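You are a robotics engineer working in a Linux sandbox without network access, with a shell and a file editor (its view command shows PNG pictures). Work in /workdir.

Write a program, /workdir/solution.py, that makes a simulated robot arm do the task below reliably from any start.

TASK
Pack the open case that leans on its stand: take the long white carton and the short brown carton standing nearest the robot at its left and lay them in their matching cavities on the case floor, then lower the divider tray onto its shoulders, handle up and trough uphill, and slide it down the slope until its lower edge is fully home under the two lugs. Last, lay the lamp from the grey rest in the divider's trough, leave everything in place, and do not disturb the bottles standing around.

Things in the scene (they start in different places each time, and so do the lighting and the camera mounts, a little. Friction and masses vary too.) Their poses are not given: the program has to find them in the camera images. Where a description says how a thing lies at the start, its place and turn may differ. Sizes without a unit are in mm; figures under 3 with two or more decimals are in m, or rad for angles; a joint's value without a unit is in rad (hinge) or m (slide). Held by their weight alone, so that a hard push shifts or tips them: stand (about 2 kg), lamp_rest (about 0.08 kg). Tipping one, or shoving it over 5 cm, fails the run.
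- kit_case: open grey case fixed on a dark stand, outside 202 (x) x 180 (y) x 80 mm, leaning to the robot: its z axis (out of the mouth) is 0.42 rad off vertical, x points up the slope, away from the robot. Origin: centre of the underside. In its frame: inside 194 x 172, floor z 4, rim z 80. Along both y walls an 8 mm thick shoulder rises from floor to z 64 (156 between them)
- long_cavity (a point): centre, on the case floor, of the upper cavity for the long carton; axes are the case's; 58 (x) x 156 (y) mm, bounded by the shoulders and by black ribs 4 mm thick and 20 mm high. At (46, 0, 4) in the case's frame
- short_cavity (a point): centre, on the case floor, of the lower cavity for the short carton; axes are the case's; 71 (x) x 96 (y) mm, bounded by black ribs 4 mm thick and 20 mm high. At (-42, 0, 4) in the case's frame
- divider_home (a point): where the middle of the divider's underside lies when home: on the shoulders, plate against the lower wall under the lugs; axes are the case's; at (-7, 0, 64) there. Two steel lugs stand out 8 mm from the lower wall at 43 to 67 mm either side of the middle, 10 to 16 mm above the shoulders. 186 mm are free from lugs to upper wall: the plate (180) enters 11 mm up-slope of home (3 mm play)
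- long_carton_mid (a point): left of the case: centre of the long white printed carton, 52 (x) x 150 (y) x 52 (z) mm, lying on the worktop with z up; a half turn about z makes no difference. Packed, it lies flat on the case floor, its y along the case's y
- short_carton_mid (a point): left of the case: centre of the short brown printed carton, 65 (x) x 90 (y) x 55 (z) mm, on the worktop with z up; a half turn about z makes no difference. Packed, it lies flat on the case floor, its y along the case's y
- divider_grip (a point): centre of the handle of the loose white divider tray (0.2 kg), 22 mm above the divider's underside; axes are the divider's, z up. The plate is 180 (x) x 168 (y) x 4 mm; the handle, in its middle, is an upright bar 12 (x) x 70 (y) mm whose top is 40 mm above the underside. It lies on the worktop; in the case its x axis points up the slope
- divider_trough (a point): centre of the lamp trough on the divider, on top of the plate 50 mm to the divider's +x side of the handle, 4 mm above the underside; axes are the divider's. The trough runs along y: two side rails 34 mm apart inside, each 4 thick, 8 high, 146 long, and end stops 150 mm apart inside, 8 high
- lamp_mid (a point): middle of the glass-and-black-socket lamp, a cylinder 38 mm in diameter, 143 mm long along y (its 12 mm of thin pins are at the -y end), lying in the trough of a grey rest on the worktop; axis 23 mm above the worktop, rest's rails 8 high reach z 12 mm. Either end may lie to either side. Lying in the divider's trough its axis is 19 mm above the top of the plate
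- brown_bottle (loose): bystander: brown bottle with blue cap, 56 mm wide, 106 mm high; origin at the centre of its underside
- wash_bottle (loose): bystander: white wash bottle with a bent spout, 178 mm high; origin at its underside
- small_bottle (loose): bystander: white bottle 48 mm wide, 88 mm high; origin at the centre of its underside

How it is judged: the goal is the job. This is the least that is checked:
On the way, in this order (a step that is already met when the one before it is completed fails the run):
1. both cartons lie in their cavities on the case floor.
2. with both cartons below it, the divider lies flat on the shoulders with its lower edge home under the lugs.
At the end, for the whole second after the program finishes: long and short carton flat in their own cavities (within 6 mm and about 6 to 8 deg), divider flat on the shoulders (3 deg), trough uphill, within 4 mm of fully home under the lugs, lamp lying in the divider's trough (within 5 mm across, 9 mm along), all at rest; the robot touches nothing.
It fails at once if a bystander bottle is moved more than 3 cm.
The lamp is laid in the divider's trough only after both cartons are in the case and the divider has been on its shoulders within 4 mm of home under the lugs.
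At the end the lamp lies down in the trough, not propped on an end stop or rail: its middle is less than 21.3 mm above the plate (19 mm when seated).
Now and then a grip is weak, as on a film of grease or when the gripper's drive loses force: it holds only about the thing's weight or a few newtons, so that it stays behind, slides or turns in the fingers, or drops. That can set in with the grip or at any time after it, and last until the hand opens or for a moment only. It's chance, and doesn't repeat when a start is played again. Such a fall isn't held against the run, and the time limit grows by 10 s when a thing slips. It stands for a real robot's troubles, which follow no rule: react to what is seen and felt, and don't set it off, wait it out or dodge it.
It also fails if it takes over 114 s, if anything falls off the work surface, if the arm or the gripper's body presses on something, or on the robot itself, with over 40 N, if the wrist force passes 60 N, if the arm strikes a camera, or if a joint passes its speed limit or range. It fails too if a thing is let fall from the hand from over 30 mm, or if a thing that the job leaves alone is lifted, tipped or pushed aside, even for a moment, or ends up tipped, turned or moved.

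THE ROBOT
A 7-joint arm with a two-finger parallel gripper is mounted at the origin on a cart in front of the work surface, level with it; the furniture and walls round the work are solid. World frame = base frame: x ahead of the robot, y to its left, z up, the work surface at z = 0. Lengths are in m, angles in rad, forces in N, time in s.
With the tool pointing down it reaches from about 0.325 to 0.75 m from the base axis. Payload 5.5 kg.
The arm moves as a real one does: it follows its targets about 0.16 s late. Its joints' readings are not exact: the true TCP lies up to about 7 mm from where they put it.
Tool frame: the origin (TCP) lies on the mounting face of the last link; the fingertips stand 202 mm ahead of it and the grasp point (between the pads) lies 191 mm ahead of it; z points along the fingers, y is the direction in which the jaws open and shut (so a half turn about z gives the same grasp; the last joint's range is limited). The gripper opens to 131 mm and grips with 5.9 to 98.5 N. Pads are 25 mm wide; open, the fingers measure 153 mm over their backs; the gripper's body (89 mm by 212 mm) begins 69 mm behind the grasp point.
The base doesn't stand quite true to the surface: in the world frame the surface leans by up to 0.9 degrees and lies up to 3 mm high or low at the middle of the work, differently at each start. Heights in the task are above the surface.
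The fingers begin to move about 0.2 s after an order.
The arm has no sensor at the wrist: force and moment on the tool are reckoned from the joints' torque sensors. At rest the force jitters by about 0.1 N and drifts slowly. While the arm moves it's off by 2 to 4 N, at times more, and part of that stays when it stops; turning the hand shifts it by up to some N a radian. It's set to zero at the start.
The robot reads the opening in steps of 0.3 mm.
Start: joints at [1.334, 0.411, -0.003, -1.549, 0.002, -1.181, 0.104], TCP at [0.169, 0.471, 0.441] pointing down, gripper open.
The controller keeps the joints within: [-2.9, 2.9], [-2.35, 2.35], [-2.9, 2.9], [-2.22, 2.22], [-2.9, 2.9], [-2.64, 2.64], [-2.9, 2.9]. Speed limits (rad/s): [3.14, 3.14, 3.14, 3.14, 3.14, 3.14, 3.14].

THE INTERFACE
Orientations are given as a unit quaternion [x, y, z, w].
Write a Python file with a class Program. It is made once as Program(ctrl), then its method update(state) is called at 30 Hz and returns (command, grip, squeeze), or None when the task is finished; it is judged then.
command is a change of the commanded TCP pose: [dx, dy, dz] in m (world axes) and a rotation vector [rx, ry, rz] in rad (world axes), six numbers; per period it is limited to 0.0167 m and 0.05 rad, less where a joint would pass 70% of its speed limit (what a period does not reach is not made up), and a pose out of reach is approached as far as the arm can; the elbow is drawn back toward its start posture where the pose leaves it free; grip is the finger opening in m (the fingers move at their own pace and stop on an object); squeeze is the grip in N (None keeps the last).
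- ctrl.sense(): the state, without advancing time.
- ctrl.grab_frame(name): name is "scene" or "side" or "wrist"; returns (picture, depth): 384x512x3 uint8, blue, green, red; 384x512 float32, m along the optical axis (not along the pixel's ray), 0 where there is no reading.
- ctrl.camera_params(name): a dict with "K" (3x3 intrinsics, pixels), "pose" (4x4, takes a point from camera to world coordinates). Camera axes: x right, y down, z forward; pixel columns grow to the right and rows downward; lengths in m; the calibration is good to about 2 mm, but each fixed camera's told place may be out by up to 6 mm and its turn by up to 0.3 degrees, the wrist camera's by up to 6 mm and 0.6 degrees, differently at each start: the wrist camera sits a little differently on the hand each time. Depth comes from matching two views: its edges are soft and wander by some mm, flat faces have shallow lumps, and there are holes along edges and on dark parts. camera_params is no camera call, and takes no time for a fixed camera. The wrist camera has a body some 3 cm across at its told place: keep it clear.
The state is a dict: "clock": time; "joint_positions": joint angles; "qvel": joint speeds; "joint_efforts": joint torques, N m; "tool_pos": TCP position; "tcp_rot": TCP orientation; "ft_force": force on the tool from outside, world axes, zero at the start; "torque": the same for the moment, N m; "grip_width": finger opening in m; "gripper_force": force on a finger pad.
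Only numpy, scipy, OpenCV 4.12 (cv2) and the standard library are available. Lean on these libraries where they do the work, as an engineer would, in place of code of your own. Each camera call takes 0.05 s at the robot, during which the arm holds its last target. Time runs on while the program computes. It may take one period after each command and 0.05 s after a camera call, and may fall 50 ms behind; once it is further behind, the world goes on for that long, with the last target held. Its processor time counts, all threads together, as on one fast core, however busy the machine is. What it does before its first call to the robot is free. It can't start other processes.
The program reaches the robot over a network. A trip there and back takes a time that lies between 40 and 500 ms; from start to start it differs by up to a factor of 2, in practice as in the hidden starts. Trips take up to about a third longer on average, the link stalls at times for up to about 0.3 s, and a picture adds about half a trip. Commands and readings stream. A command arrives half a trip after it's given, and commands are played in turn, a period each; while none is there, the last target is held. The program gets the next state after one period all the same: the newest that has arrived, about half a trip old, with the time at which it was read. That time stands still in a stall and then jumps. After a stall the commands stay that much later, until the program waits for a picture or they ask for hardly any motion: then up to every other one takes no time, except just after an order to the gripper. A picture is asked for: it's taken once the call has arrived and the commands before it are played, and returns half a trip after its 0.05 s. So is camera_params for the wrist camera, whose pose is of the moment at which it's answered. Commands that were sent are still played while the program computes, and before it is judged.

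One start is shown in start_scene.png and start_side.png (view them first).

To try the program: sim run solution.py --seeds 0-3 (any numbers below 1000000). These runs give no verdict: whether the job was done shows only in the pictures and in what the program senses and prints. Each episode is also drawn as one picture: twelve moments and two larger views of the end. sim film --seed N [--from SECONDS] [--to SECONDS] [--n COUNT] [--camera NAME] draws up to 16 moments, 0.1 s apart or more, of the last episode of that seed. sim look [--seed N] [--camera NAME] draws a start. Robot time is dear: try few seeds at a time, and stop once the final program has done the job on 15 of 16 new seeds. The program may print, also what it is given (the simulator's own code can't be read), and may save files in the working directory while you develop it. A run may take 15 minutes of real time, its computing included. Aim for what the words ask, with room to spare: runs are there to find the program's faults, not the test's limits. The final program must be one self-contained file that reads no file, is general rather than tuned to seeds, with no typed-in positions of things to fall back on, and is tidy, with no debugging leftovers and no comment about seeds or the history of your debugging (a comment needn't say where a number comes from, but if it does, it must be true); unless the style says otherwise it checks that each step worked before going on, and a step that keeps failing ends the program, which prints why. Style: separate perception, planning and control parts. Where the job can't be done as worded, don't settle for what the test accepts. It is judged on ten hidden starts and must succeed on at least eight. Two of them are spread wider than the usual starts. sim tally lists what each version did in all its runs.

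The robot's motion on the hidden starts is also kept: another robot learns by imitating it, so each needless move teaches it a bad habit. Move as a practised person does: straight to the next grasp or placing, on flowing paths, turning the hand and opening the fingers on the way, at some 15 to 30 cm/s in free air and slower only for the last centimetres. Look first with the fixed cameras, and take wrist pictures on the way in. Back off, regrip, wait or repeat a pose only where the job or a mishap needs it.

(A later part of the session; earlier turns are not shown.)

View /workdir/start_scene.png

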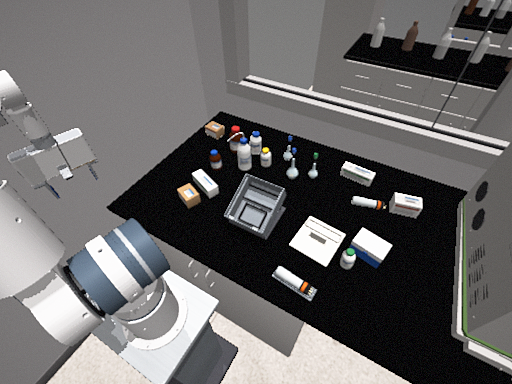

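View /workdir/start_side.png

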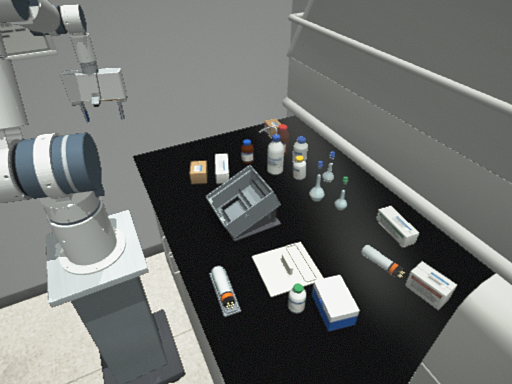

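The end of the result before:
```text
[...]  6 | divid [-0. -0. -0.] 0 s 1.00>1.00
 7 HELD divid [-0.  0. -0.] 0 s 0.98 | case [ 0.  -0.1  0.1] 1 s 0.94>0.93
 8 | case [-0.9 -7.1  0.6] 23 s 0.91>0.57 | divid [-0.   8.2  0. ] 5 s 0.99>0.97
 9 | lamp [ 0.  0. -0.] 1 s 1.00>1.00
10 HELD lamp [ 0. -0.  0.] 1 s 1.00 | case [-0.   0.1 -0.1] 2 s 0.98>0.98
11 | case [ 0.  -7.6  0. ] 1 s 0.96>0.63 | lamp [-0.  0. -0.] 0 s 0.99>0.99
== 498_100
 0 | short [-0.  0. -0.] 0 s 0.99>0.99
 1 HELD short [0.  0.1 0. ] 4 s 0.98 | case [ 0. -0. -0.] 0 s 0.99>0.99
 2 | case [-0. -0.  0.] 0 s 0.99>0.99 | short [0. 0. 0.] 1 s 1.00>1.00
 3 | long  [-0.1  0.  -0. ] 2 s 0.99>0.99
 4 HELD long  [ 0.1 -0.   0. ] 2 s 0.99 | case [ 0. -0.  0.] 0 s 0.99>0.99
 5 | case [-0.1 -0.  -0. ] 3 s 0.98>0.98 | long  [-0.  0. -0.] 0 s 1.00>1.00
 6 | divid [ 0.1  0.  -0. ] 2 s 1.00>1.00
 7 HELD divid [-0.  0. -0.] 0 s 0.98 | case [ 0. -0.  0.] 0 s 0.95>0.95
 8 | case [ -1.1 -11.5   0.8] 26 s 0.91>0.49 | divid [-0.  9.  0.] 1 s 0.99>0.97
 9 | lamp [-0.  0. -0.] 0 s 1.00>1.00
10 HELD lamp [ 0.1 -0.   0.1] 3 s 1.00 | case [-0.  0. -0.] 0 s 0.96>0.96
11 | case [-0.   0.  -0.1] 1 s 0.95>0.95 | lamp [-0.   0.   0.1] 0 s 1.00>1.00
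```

```bash
cd /workdir && cat > dev/t16.py <<'E'
# case fits with the divider inside: convergence from perturbed guesses
import pickle,sys
exec(open('solution.py').read())
np.set_printoptions(precision=1,suppress=True,linewidth=200)
for tag,js in (('dropA12',(18,24,25)),('595_-19',(8,10,11)),('511_10',(8,10,11)),('498_100',(8,10,11))):
    R=pickle.load(open(f'data/run_{tag}.pkl','rb'))
    sc=Scene([View(*f) for f in R['fixed'][:2]])
    for j in js:
        im,dp,K,P,H,st=R['views'][j]
        v=View(im,dp,K,P,nearest=.11);v.keep(~on_hand(apply(inv(H),v.points),st['grip_width']));sc.take_in(v)
        F={f[1]:f for f in R['fits'] if f[0]==j};C=F['case'][3];o=f'{tag} {j} '
        for d in ((0,0,0),(0,3,0),(0,-3,0),(3,0,3),(-3,0,-3),(0,6,0),(0,-6,0),(3,3,-3),(-3,-3,3)):
            g=C@shift(*np.array(d)*MM);sc.poses['case']=g
            for it in ITEMS[:3]: sc.poses[it.name]=g@it.seat
            sc.poses['lamp']=g@inv(C)@F['lamp'][3] if 'lamp' in F else None
            p,s=sc.fit('case',g,v,sc.points_for('case',v));o+=f" {np.linalg.norm((inv(C)@p@shift(z=.08))[:3,3]-[0,0,.08])*1000:4.1f}/{s:.2f}"
        print(o)
E
python3 dev/t16.py; cp solution.py /tmp/new.py; python3 - <<'E'
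s=open('/workdir/solution.py').read()
s+='''
def depth_steps(behind, offsets):
    drop = behind[:, -1:]
    before = np.mean(behind < drop / 2, axis=1)
    holes = np.mean(np.isnan(behind), axis=1)
    clean = (behind[:, 0] < 2 * MM) & (drop[:, 0] > 15 * MM) & (holes < 0.35)
    return np.where(clean, offsets[0] + np.ptp(offsets) * (before + holes / 2), np.nan)
'''
open('/tmp/old.py','w').write(s)
E
echo OLD; sed "s#open('solution.py')#open('/tmp/old.py')#" dev/t16.py | python3 -
```

```text
dropA12 18   0.1/0.96  0.0/0.95  0.0/0.95  0.1/0.96  0.1/0.96  0.1/0.96  0.0/0.96  0.0/0.96  0.1/0.96
dropA12 24   0.0/0.96  0.0/0.96  0.0/0.96  0.0/0.96  0.1/0.95  0.0/0.96  0.1/0.95  0.1/0.96  0.0/0.96
dropA12 25   0.0/0.97  0.0/0.97  0.1/0.97  0.2/0.97  0.0/0.97  0.0/0.97  0.0/0.96  0.0/0.97  0.1/0.96
595_-19 8   0.0/0.94  0.0/0.94  0.1/0.94  0.0/0.94  0.1/0.94  0.1/0.94  0.1/0.94  0.0/0.94  0.0/0.94
595_-19 10   0.0/0.96  0.0/0.96  0.0/0.95  0.1/0.95  0.0/0.96  0.0/0.96  0.1/0.96  0.1/0.95  0.0/0.96
595_-19 11   0.0/0.97  0.0/0.98  0.0/0.97  0.0/0.98  0.0/0.98  0.0/0.98  0.0/0.98  0.0/0.98  0.0/0.98
511_10 8   0.0/0.91  0.0/0.92  0.0/0.91  0.0/0.91  0.0/0.91  0.0/0.91  0.0/0.91  0.0/0.91  0.0/0.91
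511_10 10   0.0/0.98  0.0/0.98  0.0/0.98  0.0/0.98  0.1/0.98  0.1/0.98  0.0/0.98  0.1/0.98  0.0/0.98
511_10 11   0.0/0.96  0.0/0.96  0.0/0.96  0.1/0.96  0.1/0.96  0.0/0.96  0.1/0.96  0.0/0.96  0.0/0.96
498_100 8   0.0/0.90  0.0/0.91  0.0/0.90  0.0/0.91  0.0/0.90  0.0/0.90  0.0/0.91  0.0/0.91  0.0/0.90
498_100 10   0.1/0.96  0.1/0.96  0.1/0.96  0.0/0.96  0.1/0.97  0.0/0.96  0.0/0.96  0.0/0.97  0.0/0.96
498_100 11   0.1/0.95  0.1/0.95  0.1/0.95  0.1/0.95  0.0/0.95  0.0/0.95  0.0/0.95  0.1/0.95  0.1/0.95
OLD
dropA12 18   0.1/0.95  0.0/0.95  0.0/0.95  0.1/0.96  0.0/0.96  0.1/0.96  0.0/0.96  0.0/0.95  0.1/0.96
dropA12 24   0.0/0.96  0.0/0.96  0.0/0.96  0.0/0.96  0.1/0.95  0.0/0.96  0.1/0.95  0.1/0.96  0.0/0.96
dropA12 25   0.0/0.96  0.0/0.97  0.0/0.97  0.2/0.97  0.0/0.97  0.0/0.97  0.0/0.96  0.0/0.97  0.1/0.96
595_-19 8   0.0/0.94  0.0/0.94  0.0/0.94  0.0/0.94  0.1/0.94  0.1/0.94  0.1/0.94  0.0/0.94  0.0/0.94
595_-19 10   0.0/0.96  0.0/0.96  0.0/0.95  0.0/0.95  0.0/0.96  0.0/0.95  0.1/0.96  0.1/0.96  0.0/0.96
595_-19 11   0.0/0.97  0.0/0.98  0.0/0.97  0.0/0.98  0.1/0.98  0.0/0.98  0.0/0.98  0.0/0.98  0.0/0.98
511_10 8   0.0/0.91  0.0/0.92  0.0/0.91  0.1/0.91  0.0/0.91  0.0/0.91  0.0/0.91  0.0/0.91  0.0/0.91
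511_10 10   0.0/0.98  0.0/0.98  0.0/0.98  0.0/0.97  0.0/0.98  0.0/0.98  0.0/0.98  0.1/0.98  0.0/0.97
511_10 11   0.0/0.96  0.0/0.96  0.0/0.96  0.0/0.96  0.1/0.96  0.0/0.96  0.1/0.95  0.0/0.96  0.0/0.96
498_100 8   0.0/0.90  0.0/0.91  0.0/0.91  0.0/0.91  0.0/0.90  0.0/0.90  0.0/0.91  0.0/0.90  0.0/0.91
498_100 10   0.1/0.96  0.1/0.96  0.1/0.96  0.0/0.96  0.1/0.97  0.0/0.96  0.1/0.96  0.0/0.97  0.0/0.96
498_100 11   0.0/0.95  0.1/0.95  0.1/0.95  0.1/0.95  0.0/0.95  0.0/0.95  0.0/0.95  0.1/0.95  0.0/0.95
```

```bash
cd /workdir && sed -i 's/for d in ((0,0,0).*/for d in ((0,0,0),(0,0,5),(0,0,-5),(4,0,-6),(-4,0,-6),(0,3,-7),(0,-3,7),(3,3,-8),(-3,-3,9)):/' dev/t16.py; python3 dev/t16.py; echo; sed "s/sc.points_for('case',v)/sc.points_for('case',v,.009)/" dev/t16.py | python3 -
```

```text
dropA12 18   0.1/0.96  0.1/0.96  5.8/0.65  5.9/0.53  5.9/0.55  5.8/0.61  0.3/0.94  5.9/0.53  0.9/0.92
dropA12 24   0.0/0.96  0.1/0.96  5.7/0.76  8.3/0.64  5.6/0.78  5.8/0.76  0.3/0.95  5.7/0.78  3.0/0.82
dropA12 25   0.0/0.97  0.1/0.97  5.5/0.73 11.2/0.60  5.6/0.71 12.1/0.58  0.3/0.96 14.5/0.61  4.0/0.68
595_-19 8   0.0/0.94  0.0/0.94  5.3/0.73  5.3/0.73  5.3/0.72  5.3/0.73  0.1/0.94  5.3/0.73 14.9/0.40
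595_-19 10   0.0/0.96  0.0/0.96  5.2/0.78  5.2/0.78  5.2/0.78  5.2/0.78  0.1/0.95  5.3/0.77  1.3/0.90
595_-19 11   0.0/0.97  0.0/0.97  1.1/0.65  7.6/0.67  5.1/0.77  5.1/0.76  0.3/0.96  6.9/0.67  1.0/0.96
511_10 8   0.0/0.91  0.0/0.91 11.0/0.57 11.3/0.54 11.2/0.56  7.5/0.58  0.2/0.90  7.4/0.56  0.1/0.90
511_10 10   0.0/0.98  0.0/0.97  7.4/0.67  7.5/0.68  7.4/0.67  7.4/0.67  0.1/0.97  7.4/0.67  0.1/0.98
511_10 11   0.0/0.96  0.1/0.96  7.6/0.64 15.4/0.60  7.6/0.63 14.5/0.62  0.3/0.95 14.6/0.59  0.2/0.95
498_100 8   0.0/0.90  0.0/0.90  8.6/0.53 12.2/0.44 12.3/0.42 12.4/0.43  0.3/0.91 12.3/0.43  0.3/0.90
498_100 10   0.1/0.96  0.0/0.96  9.2/0.62  9.2/0.63  9.2/0.62  9.1/0.61  0.2/0.95  9.2/0.65  0.2/0.95
498_100 11   0.1/0.95  0.1/0.95  9.0/0.58  9.1/0.59  9.0/0.60  9.0/0.60  0.3/0.93  8.9/0.56  0.5/0.92

dropA12 18   0.1/0.96  0.5/0.94  0.1/0.96  0.0/0.95  0.1/0.96  0.1/0.95  0.5/0.94  0.0/0.96  0.5/0.95
dropA12 24   0.0/0.96  0.3/0.94  0.1/0.95  0.1/0.96  0.1/0.96  0.1/0.96  0.3/0.94  0.1/0.96  0.3/0.94
dropA12 25   0.1/0.97  0.4/0.96  0.0/0.96  0.1/0.97  0.0/0.97  0.0/0.97  0.4/0.96  0.1/0.97  0.4/0.96
595_-19 8   0.0/0.94  0.3/0.93  0.0/0.94  0.0/0.94  0.0/0.94  0.0/0.94  0.3/0.94  5.3/0.72  0.3/0.93
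595_-19 10   0.1/0.95  0.2/0.97  0.0/0.95  0.1/0.95  0.0/0.96  0.1/0.95  0.2/0.97  5.2/0.77  0.2/0.97
595_-19 11   0.1/0.97  0.1/0.98  0.0/0.98  0.0/0.98  0.1/0.98  0.0/0.98  0.1/0.98  3.7/0.78  0.1/0.98
511_10 8   0.0/0.92  0.0/0.92  0.0/0.92  0.0/0.91  0.0/0.91  0.0/0.92  0.0/0.92  0.0/0.91  0.0/0.91
511_10 10   0.0/0.98  0.1/0.98  0.0/0.98  0.1/0.98  0.1/0.98  0.0/0.98  0.1/0.97  0.0/0.98  0.1/0.97
511_10 11   0.1/0.96  0.2/0.95  0.0/0.96  0.0/0.96  0.0/0.96  0.0/0.96  0.2/0.95  0.2/0.95  0.2/0.96
498_100 8   0.0/0.91  0.3/0.90  0.0/0.91  0.0/0.90  0.0/0.91  0.0/0.91  0.3/0.90  0.0/0.91  0.2/0.90
498_100 10   0.1/0.96  0.2/0.95  0.0/0.96  0.1/0.96  0.0/0.96  0.0/0.96  0.1/0.95  0.1/0.96  0.1/0.96
498_100 11   0.2/0.96  0.4/0.92  0.0/0.95  0.0/0.95  0.0/0.95  0.0/0.95  0.4/0.93  0.0/0.95  0.3/0.94
```

```bash
cd /workdir && PYTHONPATH=dev python3 - <<'E'
from ed import sub
sub('parts/2_perc.py',
('''        pose, score = self.fit(name, self.poses[name], view, self.points_for(name, view), turns)
''','''        points = self.points_for(name, view, 9 * MM if name == "case" else 5 * MM)
        pose, score = self.fit(name, self.poses[name], view, points, turns)
'''),
("def points_for(self, name, view, margin=5 * MM):","def points_for(self, name, view, margin):"),
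("        points = self.points_for(item.name, view)\n        best, most = None, 0","        points = self.points_for(item.name, view, 5 * MM)\n        best, most = None, 0"),
("        points = self.points_for(item.name, view)\n        best, most = None, CONF","        points = self.points_for(item.name, view, 5 * MM)\n        best, most = None, CONF"),
('"""The picture\'s points that may belong to the named thing."""','"""The picture\'s points that are not within a margin of any other known thing."""'),
)
E
cat parts/[1-4]*.py > solution.py
mk(){ echo "PLAN=$2
exec(open('/workdir/dev/drop_base.py').read())" > dev/$1.py; }
mk dropA "{'short carton':1.01,'lamp':1.005}"
mk dropB "{'long carton':1.01,'divider':1.001}"
mk dropC "{'divider':.7,'lamp':.8}"
(sim run dev/dropA.py --seeds 1 > data/l0.txt 2>&1 &  sim run dev/dropB.py --seeds 2 > data/l1.txt 2>&1 & sim run dev/dropC.py --seeds 10 > data/l2.txt 2>&1 & wait); for i in 0 1 2; do echo "#### $i"; grep -vE "^ +(fit|t=|grasp.*cost 0.00)" data/l$i.txt; done
```

```text
#### 0
seed 1: ran (79.94 s, 3.61 s of it while the program computed)
  peaks (forces smoothed over 0.04 s; joint_speed as a share of its limit): {'wrist_N': 35.33, 'joint_speed': 0.52}
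  printed:
    *** dropping short carton at t=8.4 [551.5 -70.5 152.7]
    short carton: it met something on the way in
    short carton: it slipped out of the fingers
    short carton: not in place, off by -8.2, -16.1, 17.2 mm and 1.578 rad
    short carton: carrying on from where it lies
          grasp short carton cost 6.00 at [18.  0.  0.] z [-1.  0. -0.] open 114 0.77s
          grasp short carton cost 6.00 at [18.  0.  0.] z [-1.  0. -0.] open 114 0.52s
    short carton: put down for a better grasp
          grasp short carton cost 3.00 at [15.  0. 10.] z [-0.7  0.  -0.7] open 114 0.44s
          grasp short carton cost 3.00 at [15.  0. 10.] z [-0.7  0.  -0.7] open 114 0.13s
    short carton: put down for a better grasp
    short carton: in place, off by -2.4, -0.3, -0.3 mm and 0.002 rad
          grasp long carton cost 0.97 at [  0. -15.  11.] z [ 0.   0.3 -1. ] open 76 0.19s
    long carton: in place, off by -2.8, 0.6, 0.8 mm and 0.006 rad
    divider: in place, off by 0.1, 2.5, 0.6 mm and 0.004 rad
    *** dropping lamp at t=73.3 [620.9 -53.2 199.2]
    lamp: it met something on the way in
    lamp: in place, off by -2.0, 0.2, -0.5 mm and 0.006 rad
    The case is packed.
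    saved 640_-60
seed 1 drawn, picture: /workdir/pics/film_32_1.png
1 run
#### 1
seed 2: ran (73.83 s, 2.65 s of it while the program computed)
  peaks (forces smoothed over 0.04 s; joint_speed as a share of its limit): {'wrist_N': 44.09, 'joint_speed': 0.62}
  printed:
    short carton: in place, off by -1.6, 1.3, -0.1 mm and 0.017 rad
    *** dropping long carton at t=20.9 [632.5 -38.5 189.9]
    long carton: it met something on the way in
    long carton: it slipped out of the fingers
    long carton: not in place, off by -31.5, -1.8, 39.2 mm and 0.276 rad
    long carton: carrying on from where it lies
    long carton: in place, off by -2.5, -2.5, 0.5 mm and 0.008 rad
    *** dropping divider at t=45.2 [586.4 -64.3 179.2]
    divider: it met something on the way in
    divider: it slipped out of the fingers
    divider: not in place, off by 0.2, -8.9, 6.9 mm and 0.159 rad
    divider: carrying on from where it lies
    divider: in place, off by 0.1, -0.1, 0.3 mm and 0.002 rad
    lamp: in place, off by -1.9, 0.4, -0.4 mm and 0.006 rad
    The case is packed.
    saved 640_-37
seed 2 drawn, picture: /workdir/pics/film_30_2.png
1 run
#### 2
seed 10: ran (95.76 s, 3.24 s of it while the program computed)
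  peaks (forces smoothed over 0.04 s; joint_speed as a share of its limit): {'wrist_N': 33.33, 'joint_speed': 0.65}
  printed:
    short carton: in place, off by -2.4, 0.1, 0.1 mm and 0.007 rad
    long carton: it met something on the way in
    long carton: it met something on the way in
    long carton: put down for a better grasp
    long carton: in place, off by -2.7, 1.1, 0.7 mm and 0.003 rad
    *** dropping divider at t=44.3 [558.  -59.7 197. ]
    divider: it slipped out of the fingers
    divider: not in place, off by 7.8, -62.7, 11.5 mm and 0.199 rad
    divider: carrying on from where it lies
    divider: it slipped out of the fingers
    divider: carrying on from where it lies
    divider: in place, off by 0.2, 0.9, 0.7 mm and 0.004 rad
    *** dropping lamp at t=69.7 [548.9 -20.1 202.3]
    lamp: it slipped out of the fingers
    lamp: not in place, off by -26.6, -19.4, 6.0 mm and 0.029 rad
    lamp: carrying on from where it lies
          grasp lamp cost 0.30 at [  0. -12.   3.] z [ 0.  0. -1.] open 60 0.09s
    lamp: the fingers did not close squarely on it
          grasp lamp cost 0.30 at [  0. -12.   3.] z [ 0.  0. -1.] open 60 0.14s
    lamp: the fingers did not close squarely on it
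          grasp lamp cost 0.30 at [  0. -12.   3.] z [ 0.  0. -1.] open 60 0.17s
    lamp: the fingers did not close squarely on it
          grasp lamp cost 0.30 at [  0. -12.   3.] z [ 0.  0. -1.] open 60 0.16s
    lamp: the fingers did not close squarely on it
    Stopped: the lamp is not in place after 5 attempts.
    saved 606_38
seed 10 drawn, picture: /workdir/pics/film_31_10.png
1 run
```

```bash
cd /workdir && cp data/run_606_38.pkl data/run_dropC10.pkl; cut -c1-170 data/l2.txt | sed -n '4,45p'; cut -c1-170 data/l2.txt | tail -42; python3 dev/show.py dropC10 3,4,5,6,18,19
```

View /workdir/pics/a.png

```text
          grasp short carton cost 0.00 at [ 0.  0. 11.] z [ 0.  0. -1.] open 89 0.02s
       t=2.77 look [ 0.6 -0.5 -0.2] w 89.0 q [0.87, 0.52, 0.04, -1.69, -0.02, -0.94, -0.98]
          fit short carton score 1.00 moved [-3.7  5.8 -2.5] [14.3 13.7 66.3]
          grasp short carton cost 0.00 at [ 0.  0. 11.] z [ 0.  0. -1.] open 89 0.04s
       t=7.33 look [-0.2 -0.7 -0.4] w 65.0 q [0.65, 0.47, -0.4, -2.01, -0.01, -0.31, -1.11]
          fit short carton score 0.99 moved [-0.1 -0.6  1.1] [-20.5  -5.1  -1.9]
          fit case score 0.98 moved [-4.3 -5.1 -1.8] [  6.3  17.  -14.6]
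       t=11.05 look [-0.2  0.3 -1.2] w 75.1 q [0.62, 0.43, -0.4, -1.98, 0.09, -0.38, -1.23]
          fit case score 0.99 moved [-0.6 -0.4  0.7] [-1.6  2.8 -0.1]
          fit short carton score 0.99 moved [-2.4  1.1 -1.9] [-6.6 -1.3 -0.3]
    short carton: in place, off by -2.4, 0.1, 0.1 mm and 0.007 rad
          grasp long carton cost 0.00 at [ 0.  0. 11.] z [ 0.  0. -1.] open 76 0.03s
       t=13.42 look [ 1.  -0.   1.1] w 76.1 q [0.54, 0.85, 0.11, -1.05, -0.09, -1.25, -1.07]
          fit long carton score 0.98 moved [-1.   4.8 -1.7] [12.   7.  56.2]
          grasp long carton cost 0.00 at [ 0.  0. 11.] z [ 0.  0. -1.] open 76 0.03s
       t=18.12 look [0.4 0.1 0.2] w 51.9 q [0.4, 0.48, -0.23, -1.78, -0.04, -0.51, -1.18]
          fit long carton score 0.97 moved [-0.5 -1.7  0.1] [-0.6  2.8  0.3]
          fit case score 0.98 moved [ 1.3  1.9 -0.7] [ 4.7 -8.   1.5]
    long carton: it met something on the way in
       t=20.28 look [-0.1  0.3 -0.4] w 51.9 q [0.4, 0.48, -0.24, -1.78, -0.04, -0.51, -1.19]
          fit long carton score 0.99 moved [ 0.1 -4.4  2.4] [-383.1   -0.3   -3.8]
          fit case score 0.98 moved [0.8 0.  0.4] [-0.2 -0.3 -0. ]
    long carton: it met something on the way in
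       t=24.03 look [ 0.  -1.2  0.5] w 51.9 q [0.42, 0.49, -0.27, -1.76, -0.01, -0.52, -1.21]
          fit long carton score 0.99 moved [ 0.1 -2.2 10.5] [-429.5    4.9    8.6]
          fit case score 0.98 moved [ 3.1 -0.6 -1.6] [-1.2 -1.2 -0.4]
    long carton: put down for a better grasp
          grasp long carton cost 0.00 at [ 0.  0. 11.] z [ 0.  0. -1.] open 76 0.04s
       t=30.89 look [ 0.2 -0.2  0.5] w 76.1 q [0.5, 0.83, 0.19, -1.06, -0.13, -1.26, -1.1]
          fit long carton score 0.98 moved [ 0.3  4.  -7.2] [-0.6  1.4 -8.4]
          grasp long carton cost 0.00 at [ 0.  0. 11.] z [ 0.  0. -1.] open 76 0.03s
       t=35.59 look [0.2 0.1 0.1] w 51.9 q [0.39, 0.48, -0.22, -1.78, -0.05, -0.5, -1.17]
          fit long carton score 0.97 moved [-0.4 -1.6 -0.1] [ 0.7  8.1 -0.5]
          fit case score 0.97 moved [-0.7  0.7 -0.2] [1.3 1.9 0.5]
       t=39.26 look [ 0.4  0.5 -0.8] w 61.9 q [0.44, 0.46, -0.27, -1.77, -0.03, -0.53, -1.19]
          fit case score 0.99 moved [-3.2 -1.7  0.6] [-4.5  6.7 -1. ]
          fit long carton score 1.00 moved [-2.7  2.1 -1.3] [-2.5 -0.8 -1.1]
    long carton: in place, off by -2.7, 1.1, 0.7 mm and 0.003 rad
          grasp divider cost 0.00 at [ 0.  0. 23.] z [ 0.  0. -1.] open 36 0.02s
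       t=41.33 look [0.5 1.4 1. ] w 36.1 q [-0.27, 0.76, 0.05, -1.3, -0.04, -1.08, -1.66]
          fit divider score 1.00 moved [ 3.1 -6.1 -1. ] [ 7.3  7.4 -7.8]
          grasp divider cost 0.00 at [ 0.  0. 23.] z [ 0.  0. -1.] open 36 0.02s
          fit divider score 0.99 moved [0.2 0.9 0.7] [-3.7 -1.2 -0.1]
    divider: in place, off by 0.2, 0.9, 0.7 mm and 0.004 rad
          grasp lamp cost 0.00 at [0. 0. 3.] z [ 0.  0. -1.] open 60 0.02s
       t=66.42 look [ 1.7 -0.   1.5] w 60.1 q [-0.39, 0.53, -0.16, -1.76, 0.11, -0.86, -1.95]
          fit lamp score 1.00 moved [ 6.7 -4.  -3.9] [10.8  0.1 17. ]
          grasp lamp cost 0.00 at [0. 0. 3.] z [ 0.  0. -1.] open 60 0.02s
    *** dropping lamp at t=69.7 [548.9 -20.1 202.3]
       t=70.92 look [ 0.1 -0.3  0.2] w 0.5 q [0.41, 0.46, -0.24, -1.79, -0.05, -0.52, -1.16]
    lamp: it slipped out of the fingers
       t=72.51 look [ 0.2  0.5 -1.3] w 90.0 q [0.07, 0.56, 0.03, -1.22, -0.02, -1.37, -1.33]
          fit case score 0.97 moved [ 0.5  4.3 -0.4] [-1.5 -2.   5.1]
          fit lamp score 1.00 moved [-0.  -0.3 -1.7] [ 1.5 -0.  -7. ]
    lamp: not in place, off by -26.6, -19.4, 6.0 mm and 0.029 rad
    lamp: carrying on from where it lies
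          grasp lamp cost 0.00 at [0. 0. 3.] z [ 0.  0. -1.] open 60 0.03s
       t=74.58 look [ 0.3 -0.2  0.4] w 60.1 q [0.41, 0.3, -0.22, -1.88, -0.08, -0.58, -1.15]
          fit case score 0.96 moved [-0.  -3.1 -0.8] [-1.7  0.3 -5.2]
          fit lamp score 0.99 moved [-0.   0.5  0.3] [-5.3 -0.   0.3]
          grasp lamp cost 0.30 at [  0. -12.   3.] z [ 0.  0. -1.] open 60 0.09s
    lamp: the fingers did not close squarely on it
          grasp lamp cost 0.00 at [0. 0. 3.] z [ 0.  0. -1.] open 60 0.04s
       t=79.64 look [ 0.3 -0.3  0.5] w 60.1 q [0.46, 0.32, -0.28, -1.86, -0.04, -0.58, -1.17]
          fit case score 0.96 moved [ 1.  -0.   0.4] [ 0.2 -1.2 -0.4]
          fit lamp score 0.99 moved [ 0.1 -1.2  0. ] [-2.4 -0.   0.1]
          grasp lamp cost 0.30 at [  0. -12.   3.] z [ 0.  0. -1.] open 60 0.14s
    lamp: the fingers did not close squarely on it
          grasp lamp cost 0.00 at [0. 0. 3.] z [ 0.  0. -1.] open 60 0.03s
       t=84.93 look [0.7 0.9 0.3] w 60.1 q [0.46, 0.33, -0.29, -1.85, -0.04, -0.58, -1.18]
          fit case score 0.94 moved [ 0.1 -0.2 -0.2] [-1.1  0.2 -0.2]
          fit lamp score 1.00 moved [ 0.  -0.2 -0. ] [1.8 0.  2.2]
          grasp lamp cost 0.30 at [  0. -12.   3.] z [ 0.  0. -1.] open 60 0.17s
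    lamp: the fingers did not close squarely on it
          grasp lamp cost 0.00 at [0. 0. 3.] z [ 0.  0. -1.] open 60 0.03s
       t=90.29 look [0.5 0.6 0.3] w 60.1 q [0.46, 0.33, -0.29, -1.85, -0.03, -0.58, -1.19]
          fit case score 0.94 moved [ 0. -0.  0.] [ 0.5 -0.2  0. ]
          fit lamp score 1.00 moved [-0.  -0.4  0.1] [-2.6  0.  -0.8]
          grasp lamp cost 0.30 at [  0. -12.   3.] z [ 0.  0. -1.] open 60 0.16s
    lamp: the fingers did not close squarely on it
    Stopped: the lamp is not in place after 5 attempts.
    saved 606_38
seed 10 drawn, picture: /workdir/pics/film_31_10.png
1 run
```

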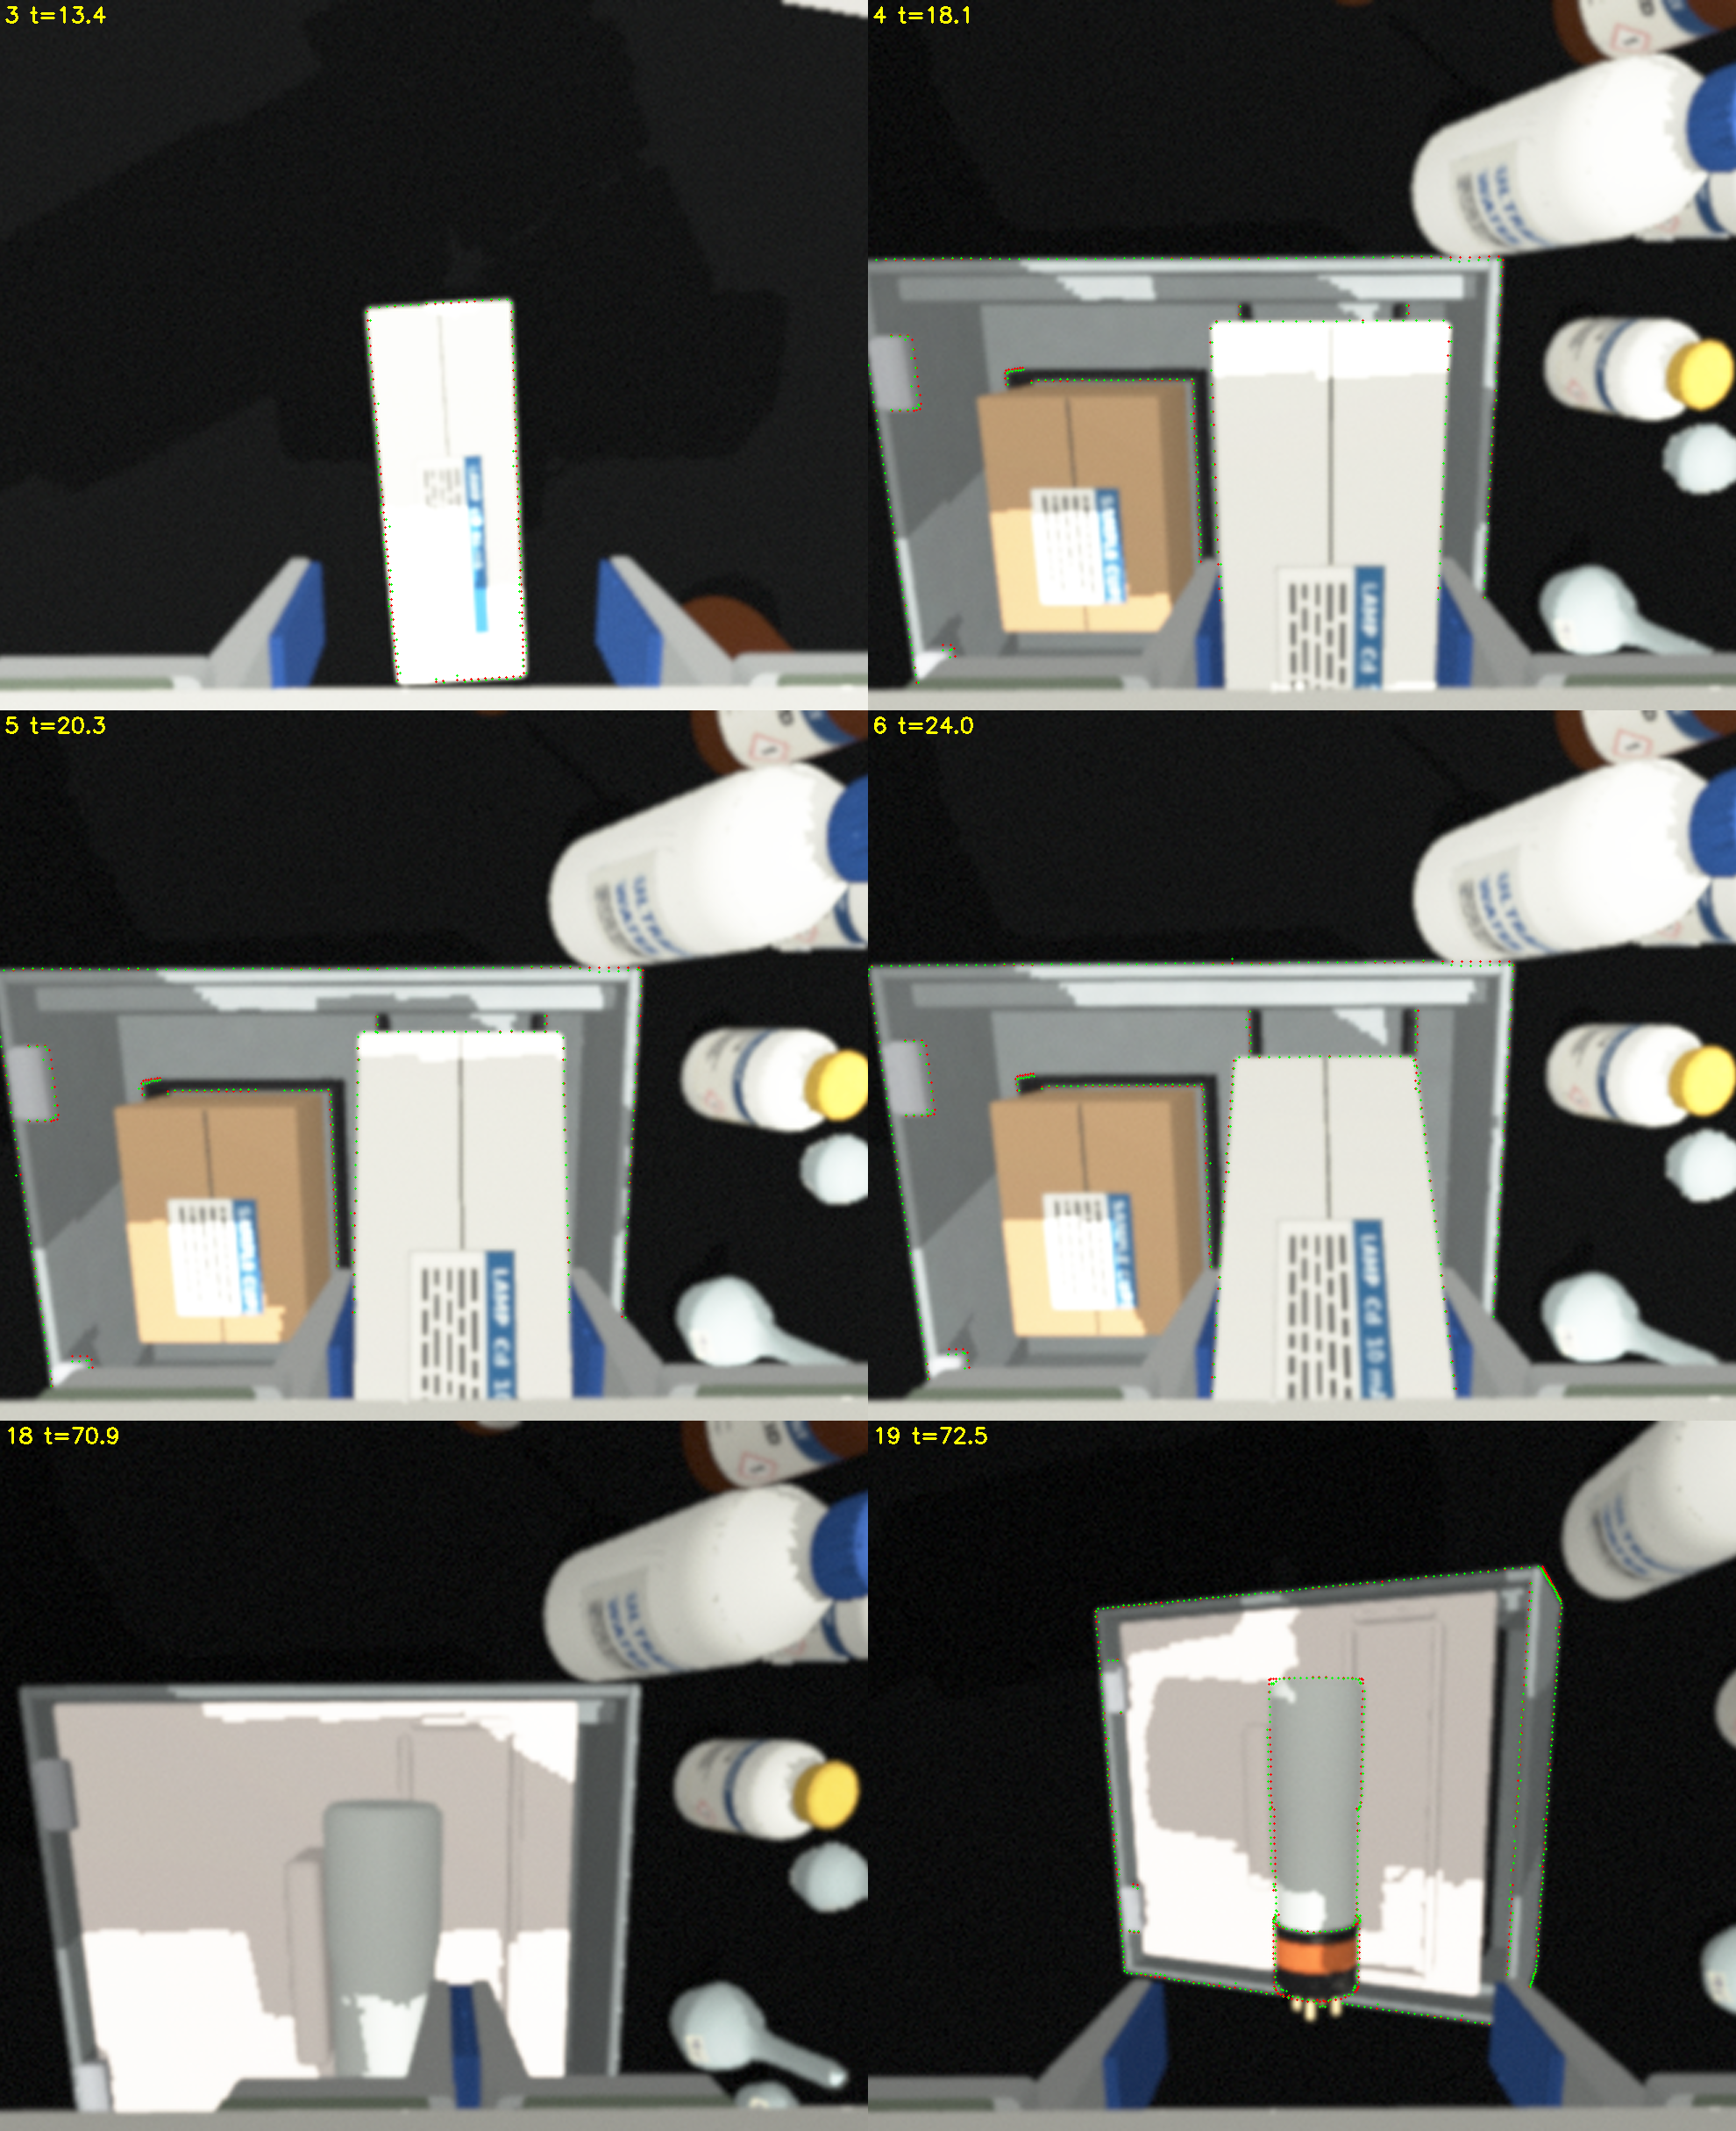

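```bash
cd /workdir && cut -c1-170 data/l2.txt | sed -n '46,68p'; python3 dev/tl.py dropC10 18.5 19.6 2; python3 dev/tl.py dropC10 50 54 4
```

```text
    *** dropping divider at t=44.3 [558.  -59.7 197. ]
       t=45.71 look [-0.8 -0.  -0.7] w 0.5 q [0.33, 0.42, -0.22, -1.94, -0.03, -0.4, -1.25]
    divider: it slipped out of the fingers
       t=47.29 look [ 0.3  1.4 -1.1] w 90.0 q [0.01, 0.49, 0.0, -1.37, -0.0, -1.29, -1.41]
          fit case score 0.98 moved [3.  3.6 0. ] [ 3.3 -0.6  5.9]
          fit divider score 0.99 moved [-0.2 -1.2 -2.1] [ -2.9   2.4 -14. ]
    divider: not in place, off by 7.8, -62.7, 11.5 mm and 0.199 rad
    divider: carrying on from where it lies
          grasp divider cost 0.00 at [ 0.  0. 23.] z [ 0.  0. -1.] open 36 0.02s
       t=49.45 look [ 0.2  0.1 -0. ] w 36.1 q [0.6, 0.36, -0.35, -1.93, -0.38, -0.61, -0.81]
          fit case score 0.96 moved [-1.5 -1.5 -0.3] [ 0.9 -5.4 -6. ]
          fit divider score 0.99 moved [0.5 0.1 0.1] [ 3.   8.6 -0.1]
          grasp divider cost 0.00 at [ 0.  0. 23.] z [ 0.  0. -1.] open 36 0.03s
    divider: it slipped out of the fingers
    divider: carrying on from where it lies
          grasp divider cost 0.00 at [ 0.  0. 23.] z [ 0.  0. -1.] open 36 0.03s
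       t=54.23 look [0.6 0.  0.6] w 36.1 q [0.67, 0.41, -0.46, -1.89, -0.27, -0.6, -0.9]
          fit case score 0.96 moved [ 1.8 -0.1  0.9] [-0.2 -2.3 -2.3]
          fit divider score 0.99 moved [0.  2.1 0.1] [3.3 0.8 5.4]
          grasp divider cost 0.00 at [ 0.  0. 23.] z [ 0.  0. -1.] open 36 0.03s
       t=59.14 look [-0.3  1.  -0.5] w 11.9 q [0.34, 0.42, -0.23, -1.94, -0.01, -0.4, -1.26]
          fit divider score 0.98 moved [-0.2 -3.  -0.2] [-5.1  3.2  0.4]
          fit case score 0.95 moved [-2.1 -1.3 -1.1] [-0.  0. -0.]
18.54 [ 46.5   0.7 110.2] [ 46.6  -2.1 138. ] F [-1.  -1.2 -1.2] 0.0 51.9 16.0 rot [-5.   9.1 -1.1] [0.4, 0.48, -0.23, -1.78, -0.04, -0.51, -1.18]
18.60 [ 46.5   0.7 102.2] [ 47.2  -1.8 137.1] F [-1.4 -1.1 -0.9] 0.0 51.9 16.0 rot [-4.2  6.8 -0.8] [0.4, 0.48, -0.23, -1.78, -0.04, -0.51, -1.18]
18.68 [46.5  0.7 94.2] [ 47.8  -0.9 133.1] F [-1.  -1.1  0.2] 0.0 51.9 16.0 rot [-2.3  2.1 -1.1] [0.4, 0.49, -0.23, -1.78, -0.04, -0.49, -1.18]
18.74 [46.5  0.7 86.6] [ 47.7  -1.2 128.1] F [-0.7 -1.  -1.1] 0.0 51.9 16.0 rot [-2.5  0.3 -2.2] [0.39, 0.5, -0.23, -1.79, -0.04, -0.48, -1.18]
18.81 [46.5  0.7 80.4] [ 47.4  -2.6 121.4] F [-0.8 -1.7 -0.4] 0.0 51.9 16.0 rot [-4.3 -0.6 -3.2] [0.39, 0.51, -0.23, -1.79, -0.04, -0.46, -1.18]
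18.88 [46.5  0.7 76.2] [ 47.4  -3.4 113.8] F [-0.5 -1.3  0.3] 0.0 51.9 16.0 rot [-5.2 -1.  -3.9] [0.39, 0.53, -0.23, -1.79, -0.04, -0.45, -1.18]
18.94 [46.5  0.7 73.3] [ 46.5  -2.2 105.4] F [-1.8 -0.6 -0.5] 0.0 51.9 16.0 rot [-4.1  0.2 -2.5] [0.38, 0.54, -0.22, -1.79, -0.03, -0.43, -1.19]
19.02 [46.5  0.7 70.7] [45.7 -1.  96.2] F [0.1 0.8 4.3] 0.0 51.9 16.0 rot [-2.7  1.4 -0.9] [0.37, 0.56, -0.22, -1.79, -0.03, -0.41, -1.19]
19.07 [46.5  0.7 73.9] [45.  -0.6 90.3] F [0.2 1.8 4.4] 0.0 51.9 16.0 rot [-2.3  2.3  0.1] [0.37, 0.57, -0.21, -1.79, -0.03, -0.4, -1.19]
19.14 [46.6  0.8 83.2] [43.8 -0.6 82.5] F [-0.8  2.4  2.6] 0.0 51.9 16.0 rot [-2.5  4.4 -0.1] [0.36, 0.59, -0.21, -1.79, -0.03, -0.39, -1.19]
19.21 [46.8  0.8 93.2] [44.1 -0.2 77.7] F [-1.5  3.1  3.2] 0.0 51.9 16.0 rot [-2.   4.2 -0.5] [0.36, 0.6, -0.21, -1.78, -0.03, -0.38, -1.19]
19.27 [ 46.9   0.9 103.2] [44.6  0.  74.2] F [-1.8  3.   3.3] 0.0 51.9 16.0 rot [-1.7  3.5 -0.7] [0.36, 0.61, -0.21, -1.78, -0.03, -0.38, -1.19]
19.33 [ 47.    1.  113.2] [44.9  0.  72.2] F [-1.3  3.3  3.1] 0.0 51.9 16.0 rot [-1.6  3.1 -0.6] [0.36, 0.61, -0.2, -1.78, -0.03, -0.37, -1.19]
19.41 [ 47.1   1.  123.2] [45.2  0.  72.5] F [-0.6  0.2 -0. ] 0.0 51.9 16.0 rot [-1.4  2.6 -0.2] [0.36, 0.61, -0.21, -1.78, -0.02, -0.37, -1.19]
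19.48 [ 47.1   0.8 132.8] [43.8 -0.2 75.7] F [ 0.1 -2.2 -4.6] 0.0 51.9 16.0 rot [-1.5  5.7 -1.6] [0.36, 0.6, -0.21, -1.78, -0.02, -0.38, -1.19]
19.54 [ 46.1  -1.5 137.9] [45.4  1.7 85.1] F [-0.3 -0.8 -1.1] 0.0 51.9 16.0 rot [ 4.3 -3.3  2.1] [0.37, 0.58, -0.21, -1.78, -0.02, -0.4, -1.2]
50.02 [  1.4 -58.2 155.2] [  3.4 -55.5 201.4] F [ 0.1 -1.2 -0.2] 36.0 36.1 0.0 rot [-2.1 -4.5  8.7] [0.6, 0.37, -0.35, -1.93, -0.38, -0.6, -0.81]
50.16 [  1.4 -58.2 145.6] [  6.4 -52.8 186.9] F [ 0.4 -1.3 -0.5] 36.0 36.1 0.0 rot [ 3.5 -9.1 10.4] [0.59, 0.4, -0.35, -1.93, -0.37, -0.56, -0.81]
50.29 [  1.4 -58.2 136.3] [  4.4 -55.1 166.1] F [ 0.3 -0.7 -0.3] 36.0 36.1 0.0 rot [ 1.  -3.5  8. ] [0.57, 0.45, -0.35, -1.94, -0.37, -0.51, -0.81]
50.42 [  1.4 -58.2 126.9] [  3.2 -55.1 152.2] F [-0.1 -0.1  0.2] 36.0 36.1 0.0 rot [ 1.7 -1.3  6.2] [0.56, 0.48, -0.35, -1.94, -0.37, -0.47, -0.81]
50.55 [  1.4 -58.2 117.6] [  3.  -55.6 143.2] F [0.5 1.2 1.1] 36.0 36.1 0.0 rot [ 2.4 -1.8  4.1] [0.56, 0.5, -0.36, -1.94, -0.36, -0.45, -0.81]
50.67 [  1.4 -58.2 108.3] [  2.1 -56.8 134.4] F [ 0.8 -0.3  0.8] 36.0 36.1 0.0 rot [ 1.4 -0.9  2. ] [0.55, 0.53, -0.36, -1.94, -0.36, -0.43, -0.81]
50.82 [  1.4 -58.2 100.3] [  0.2 -58.  124.1] F [ 0.3 -1.2  0.1] 36.0 36.1 0.0 rot [-0.1  1.6 -0.1] [0.55, 0.55, -0.36, -1.94, -0.35, -0.41, -0.81]
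50.96 [  1.4 -58.2  98.2] [  0.2 -58.3 114.1] F [-0.2 -1.6 -0.3] 36.0 36.1 0.0 rot [-0.4  1.6 -1. ] [0.55, 0.58, -0.37, -1.93, -0.34, -0.38, -0.81]
51.08 [  1.4 -58.2  98.2] [  1.1 -57.8 105.7] F [-0.7 -1.1 -0.8] 0.0 36.1 0.0 rot [ 0.1  0.6 -0.3] [0.54, 0.6, -0.37, -1.93, -0.34, -0.36, -0.82]
51.23 [  1.4 -58.2  98.6] [  1.  -58.   99.3] F [-0.8 -1.6 -1.2] 0.0 36.1 0.0 rot [-0.4  1.1  0. ] [0.54, 0.62, -0.37, -1.92, -0.33, -0.35, -0.82]
51.35 [  1.4 -58.2  99.4] [  1.8 -59.   98.3] F [-0.8 -1.7 -0.2] 0.0 36.1 0.0 rot [-0.6 -0.3 -2. ] [0.54, 0.62, -0.38, -1.92, -0.32, -0.35, -0.83]
51.48 [  1.4 -58.2  99.7] [  2.3 -59.9  98.5] F [-0.4 -1.4 -0. ] 0.0 24.8 0.0 rot [-0.8 -1.3 -3.6] [0.54, 0.63, -0.38, -1.92, -0.31, -0.35, -0.84]
51.62 [  1.4 -58.2  99.7] [  3.  -58.2  98.9] F [ 0.9 -2.  -1.9] 0.0 11.9 16.0 rot [ 1.4 -2.8 -0.9] [0.55, 0.63, -0.39, -1.91, -0.3, -0.35, -0.84]
51.74 [  2.2 -58.2 100. ] [  3.1 -57.3  99.4] F [ 0.7 -1.3 -1.2] 0.0 11.9 16.0 rot [ 2.7 -3.5 -0.1] [0.55, 0.63, -0.39, -1.91, -0.3, -0.35, -0.85]
51.89 [  3.1 -58.2 102. ] [  3.1 -57.2  99.7] F [ 2.2 -1.6 -1.3] 0.0 11.9 16.0 rot [ 2.2 -3.1  0.4] [0.55, 0.63, -0.39, -1.91, -0.29, -0.35, -0.86]
52.02 [  3.5 -58.2 105.5] [  3.1 -57.2  99.8] F [ 2.5 -1.3 -1.1] 0.0 11.9 16.0 rot [ 1.8 -2.4  0.5] [0.56, 0.63, -0.4, -1.91, -0.28, -0.35, -0.86]
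52.14 [  3.5 -58.2 109.5] [  3.1 -57.5 100.3] F [ 2.3 -1.  -1.4] 0.0 11.9 16.0 rot [ 0.8 -0.9  0.5] [0.56, 0.63, -0.4, -1.9, -0.27, -0.36, -0.87]
52.28 [  3.5 -58.2 115.1] [  3.  -58.  101.4] F [ 4.5 -1.3 -1.8] 0.0 11.9 16.0 rot [-1.4  1.4  1.3] [0.56, 0.63, -0.4, -1.9, -0.27, -0.36, -0.88]
52.42 [  3.6 -58.2 124.7] [  3.  -58.3 104.8] F [ 4.5 -1.8 -1.5] 0.0 11.9 16.0 rot [-2.2  2.1  1.7] [0.56, 0.62, -0.4, -1.9, -0.26, -0.37, -0.88]
52.55 [  3.6 -58.2 137.4] [  3.  -58.3 110.1] F [ 3.2 -2.3 -2.2] 0.0 11.9 16.0 rot [-1.5  1.8  1. ] [0.57, 0.61, -0.41, -1.9, -0.26, -0.38, -0.89]
52.68 [  3.6 -58.2 150.7] [  3.  -58.2 117.4] F [ 3.1 -1.5 -1.8] 0.0 11.9 16.0 rot [-1.5  1.7  0.4] [0.58, 0.6, -0.41, -1.9, -0.25, -0.4, -0.89]
52.82 [  3.7 -57.2 160.1] [  2.8 -58.4 128.3] F [-0.  -0.1  0.3] 0.0 5.2 0.0 rot [-10.5   1.8  -0.8] [0.59, 0.57, -0.42, -1.9, -0.25, -0.42, -0.9]
52.95 [  3.8 -56.7 163.1] [  3.7 -58.  141.5] F [ 0.7  0.1 -0.2] 0.0 0.5 0.0 rot [-9.3 -0.  -0.7] [0.6, 0.55, -0.43, -1.9, -0.25, -0.45, -0.9]
53.08 [  3.7 -56.8 165. ] [  4.3 -57.1 153.8] F [ 0.8 -0.6 -0.8] 36.0 0.5 0.0 rot [-3.8 -1.4  0.2] [0.61, 0.52, -0.43, -1.9, -0.25, -0.48, -0.91]
53.22 [  3.2 -57.2 177.3] [  4.7 -56.8 161.4] F [ 0.9 -0.   0.1] 36.0 0.5 0.0 rot [ 3.7 -2.3 -1. ] [0.61, 0.5, -0.43, -1.9, -0.25, -0.49, -0.92]
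53.35 [  2.1 -57.9 194.9] [  4.3 -56.1 163. ] F [ 0.9 -0.  -0.4] 36.0 0.5 0.0 rot [ 8.1 -0.7  0.5] [0.62, 0.49, -0.43, -1.9, -0.25, -0.5, -0.92]
53.48 [  1.5 -58.2 202.7] [  2.8 -57.  167.7] F [ 0.9  0.7 -0.2] 36.0 18.6 0.0 rot [ 7.1  2.3 -0.2] [0.62, 0.48, -0.43, -1.89, -0.25, -0.51, -0.92]
53.61 [  1.5 -58.2 203.2] [  2.1 -57.  181.5] F [-0.6 -0.2 -0.4] 36.0 34.6 0.0 rot [ 6.1  1.8 -2.2] [0.64, 0.46, -0.45, -1.89, -0.25, -0.55, -0.92]
53.75 [  1.5 -58.2 203.2] [  3.2 -56.6 197.8] F [ 0.  -0.8 -0.2] 36.0 35.9 0.0 rot [ 5.3 -3.1 -0.4] [0.67, 0.42, -0.46, -1.89, -0.26, -0.58, -0.91]
53.88 [  1.5 -58.2 203.2] [  2.5 -56.7 202.7] F [-0.3 -0.7 -1.3] 36.0 36.1 0.0 rot [ 3.6 -2.3  0.2] [0.67, 0.41, -0.46, -1.89, -0.26, -0.59, -0.91]
```

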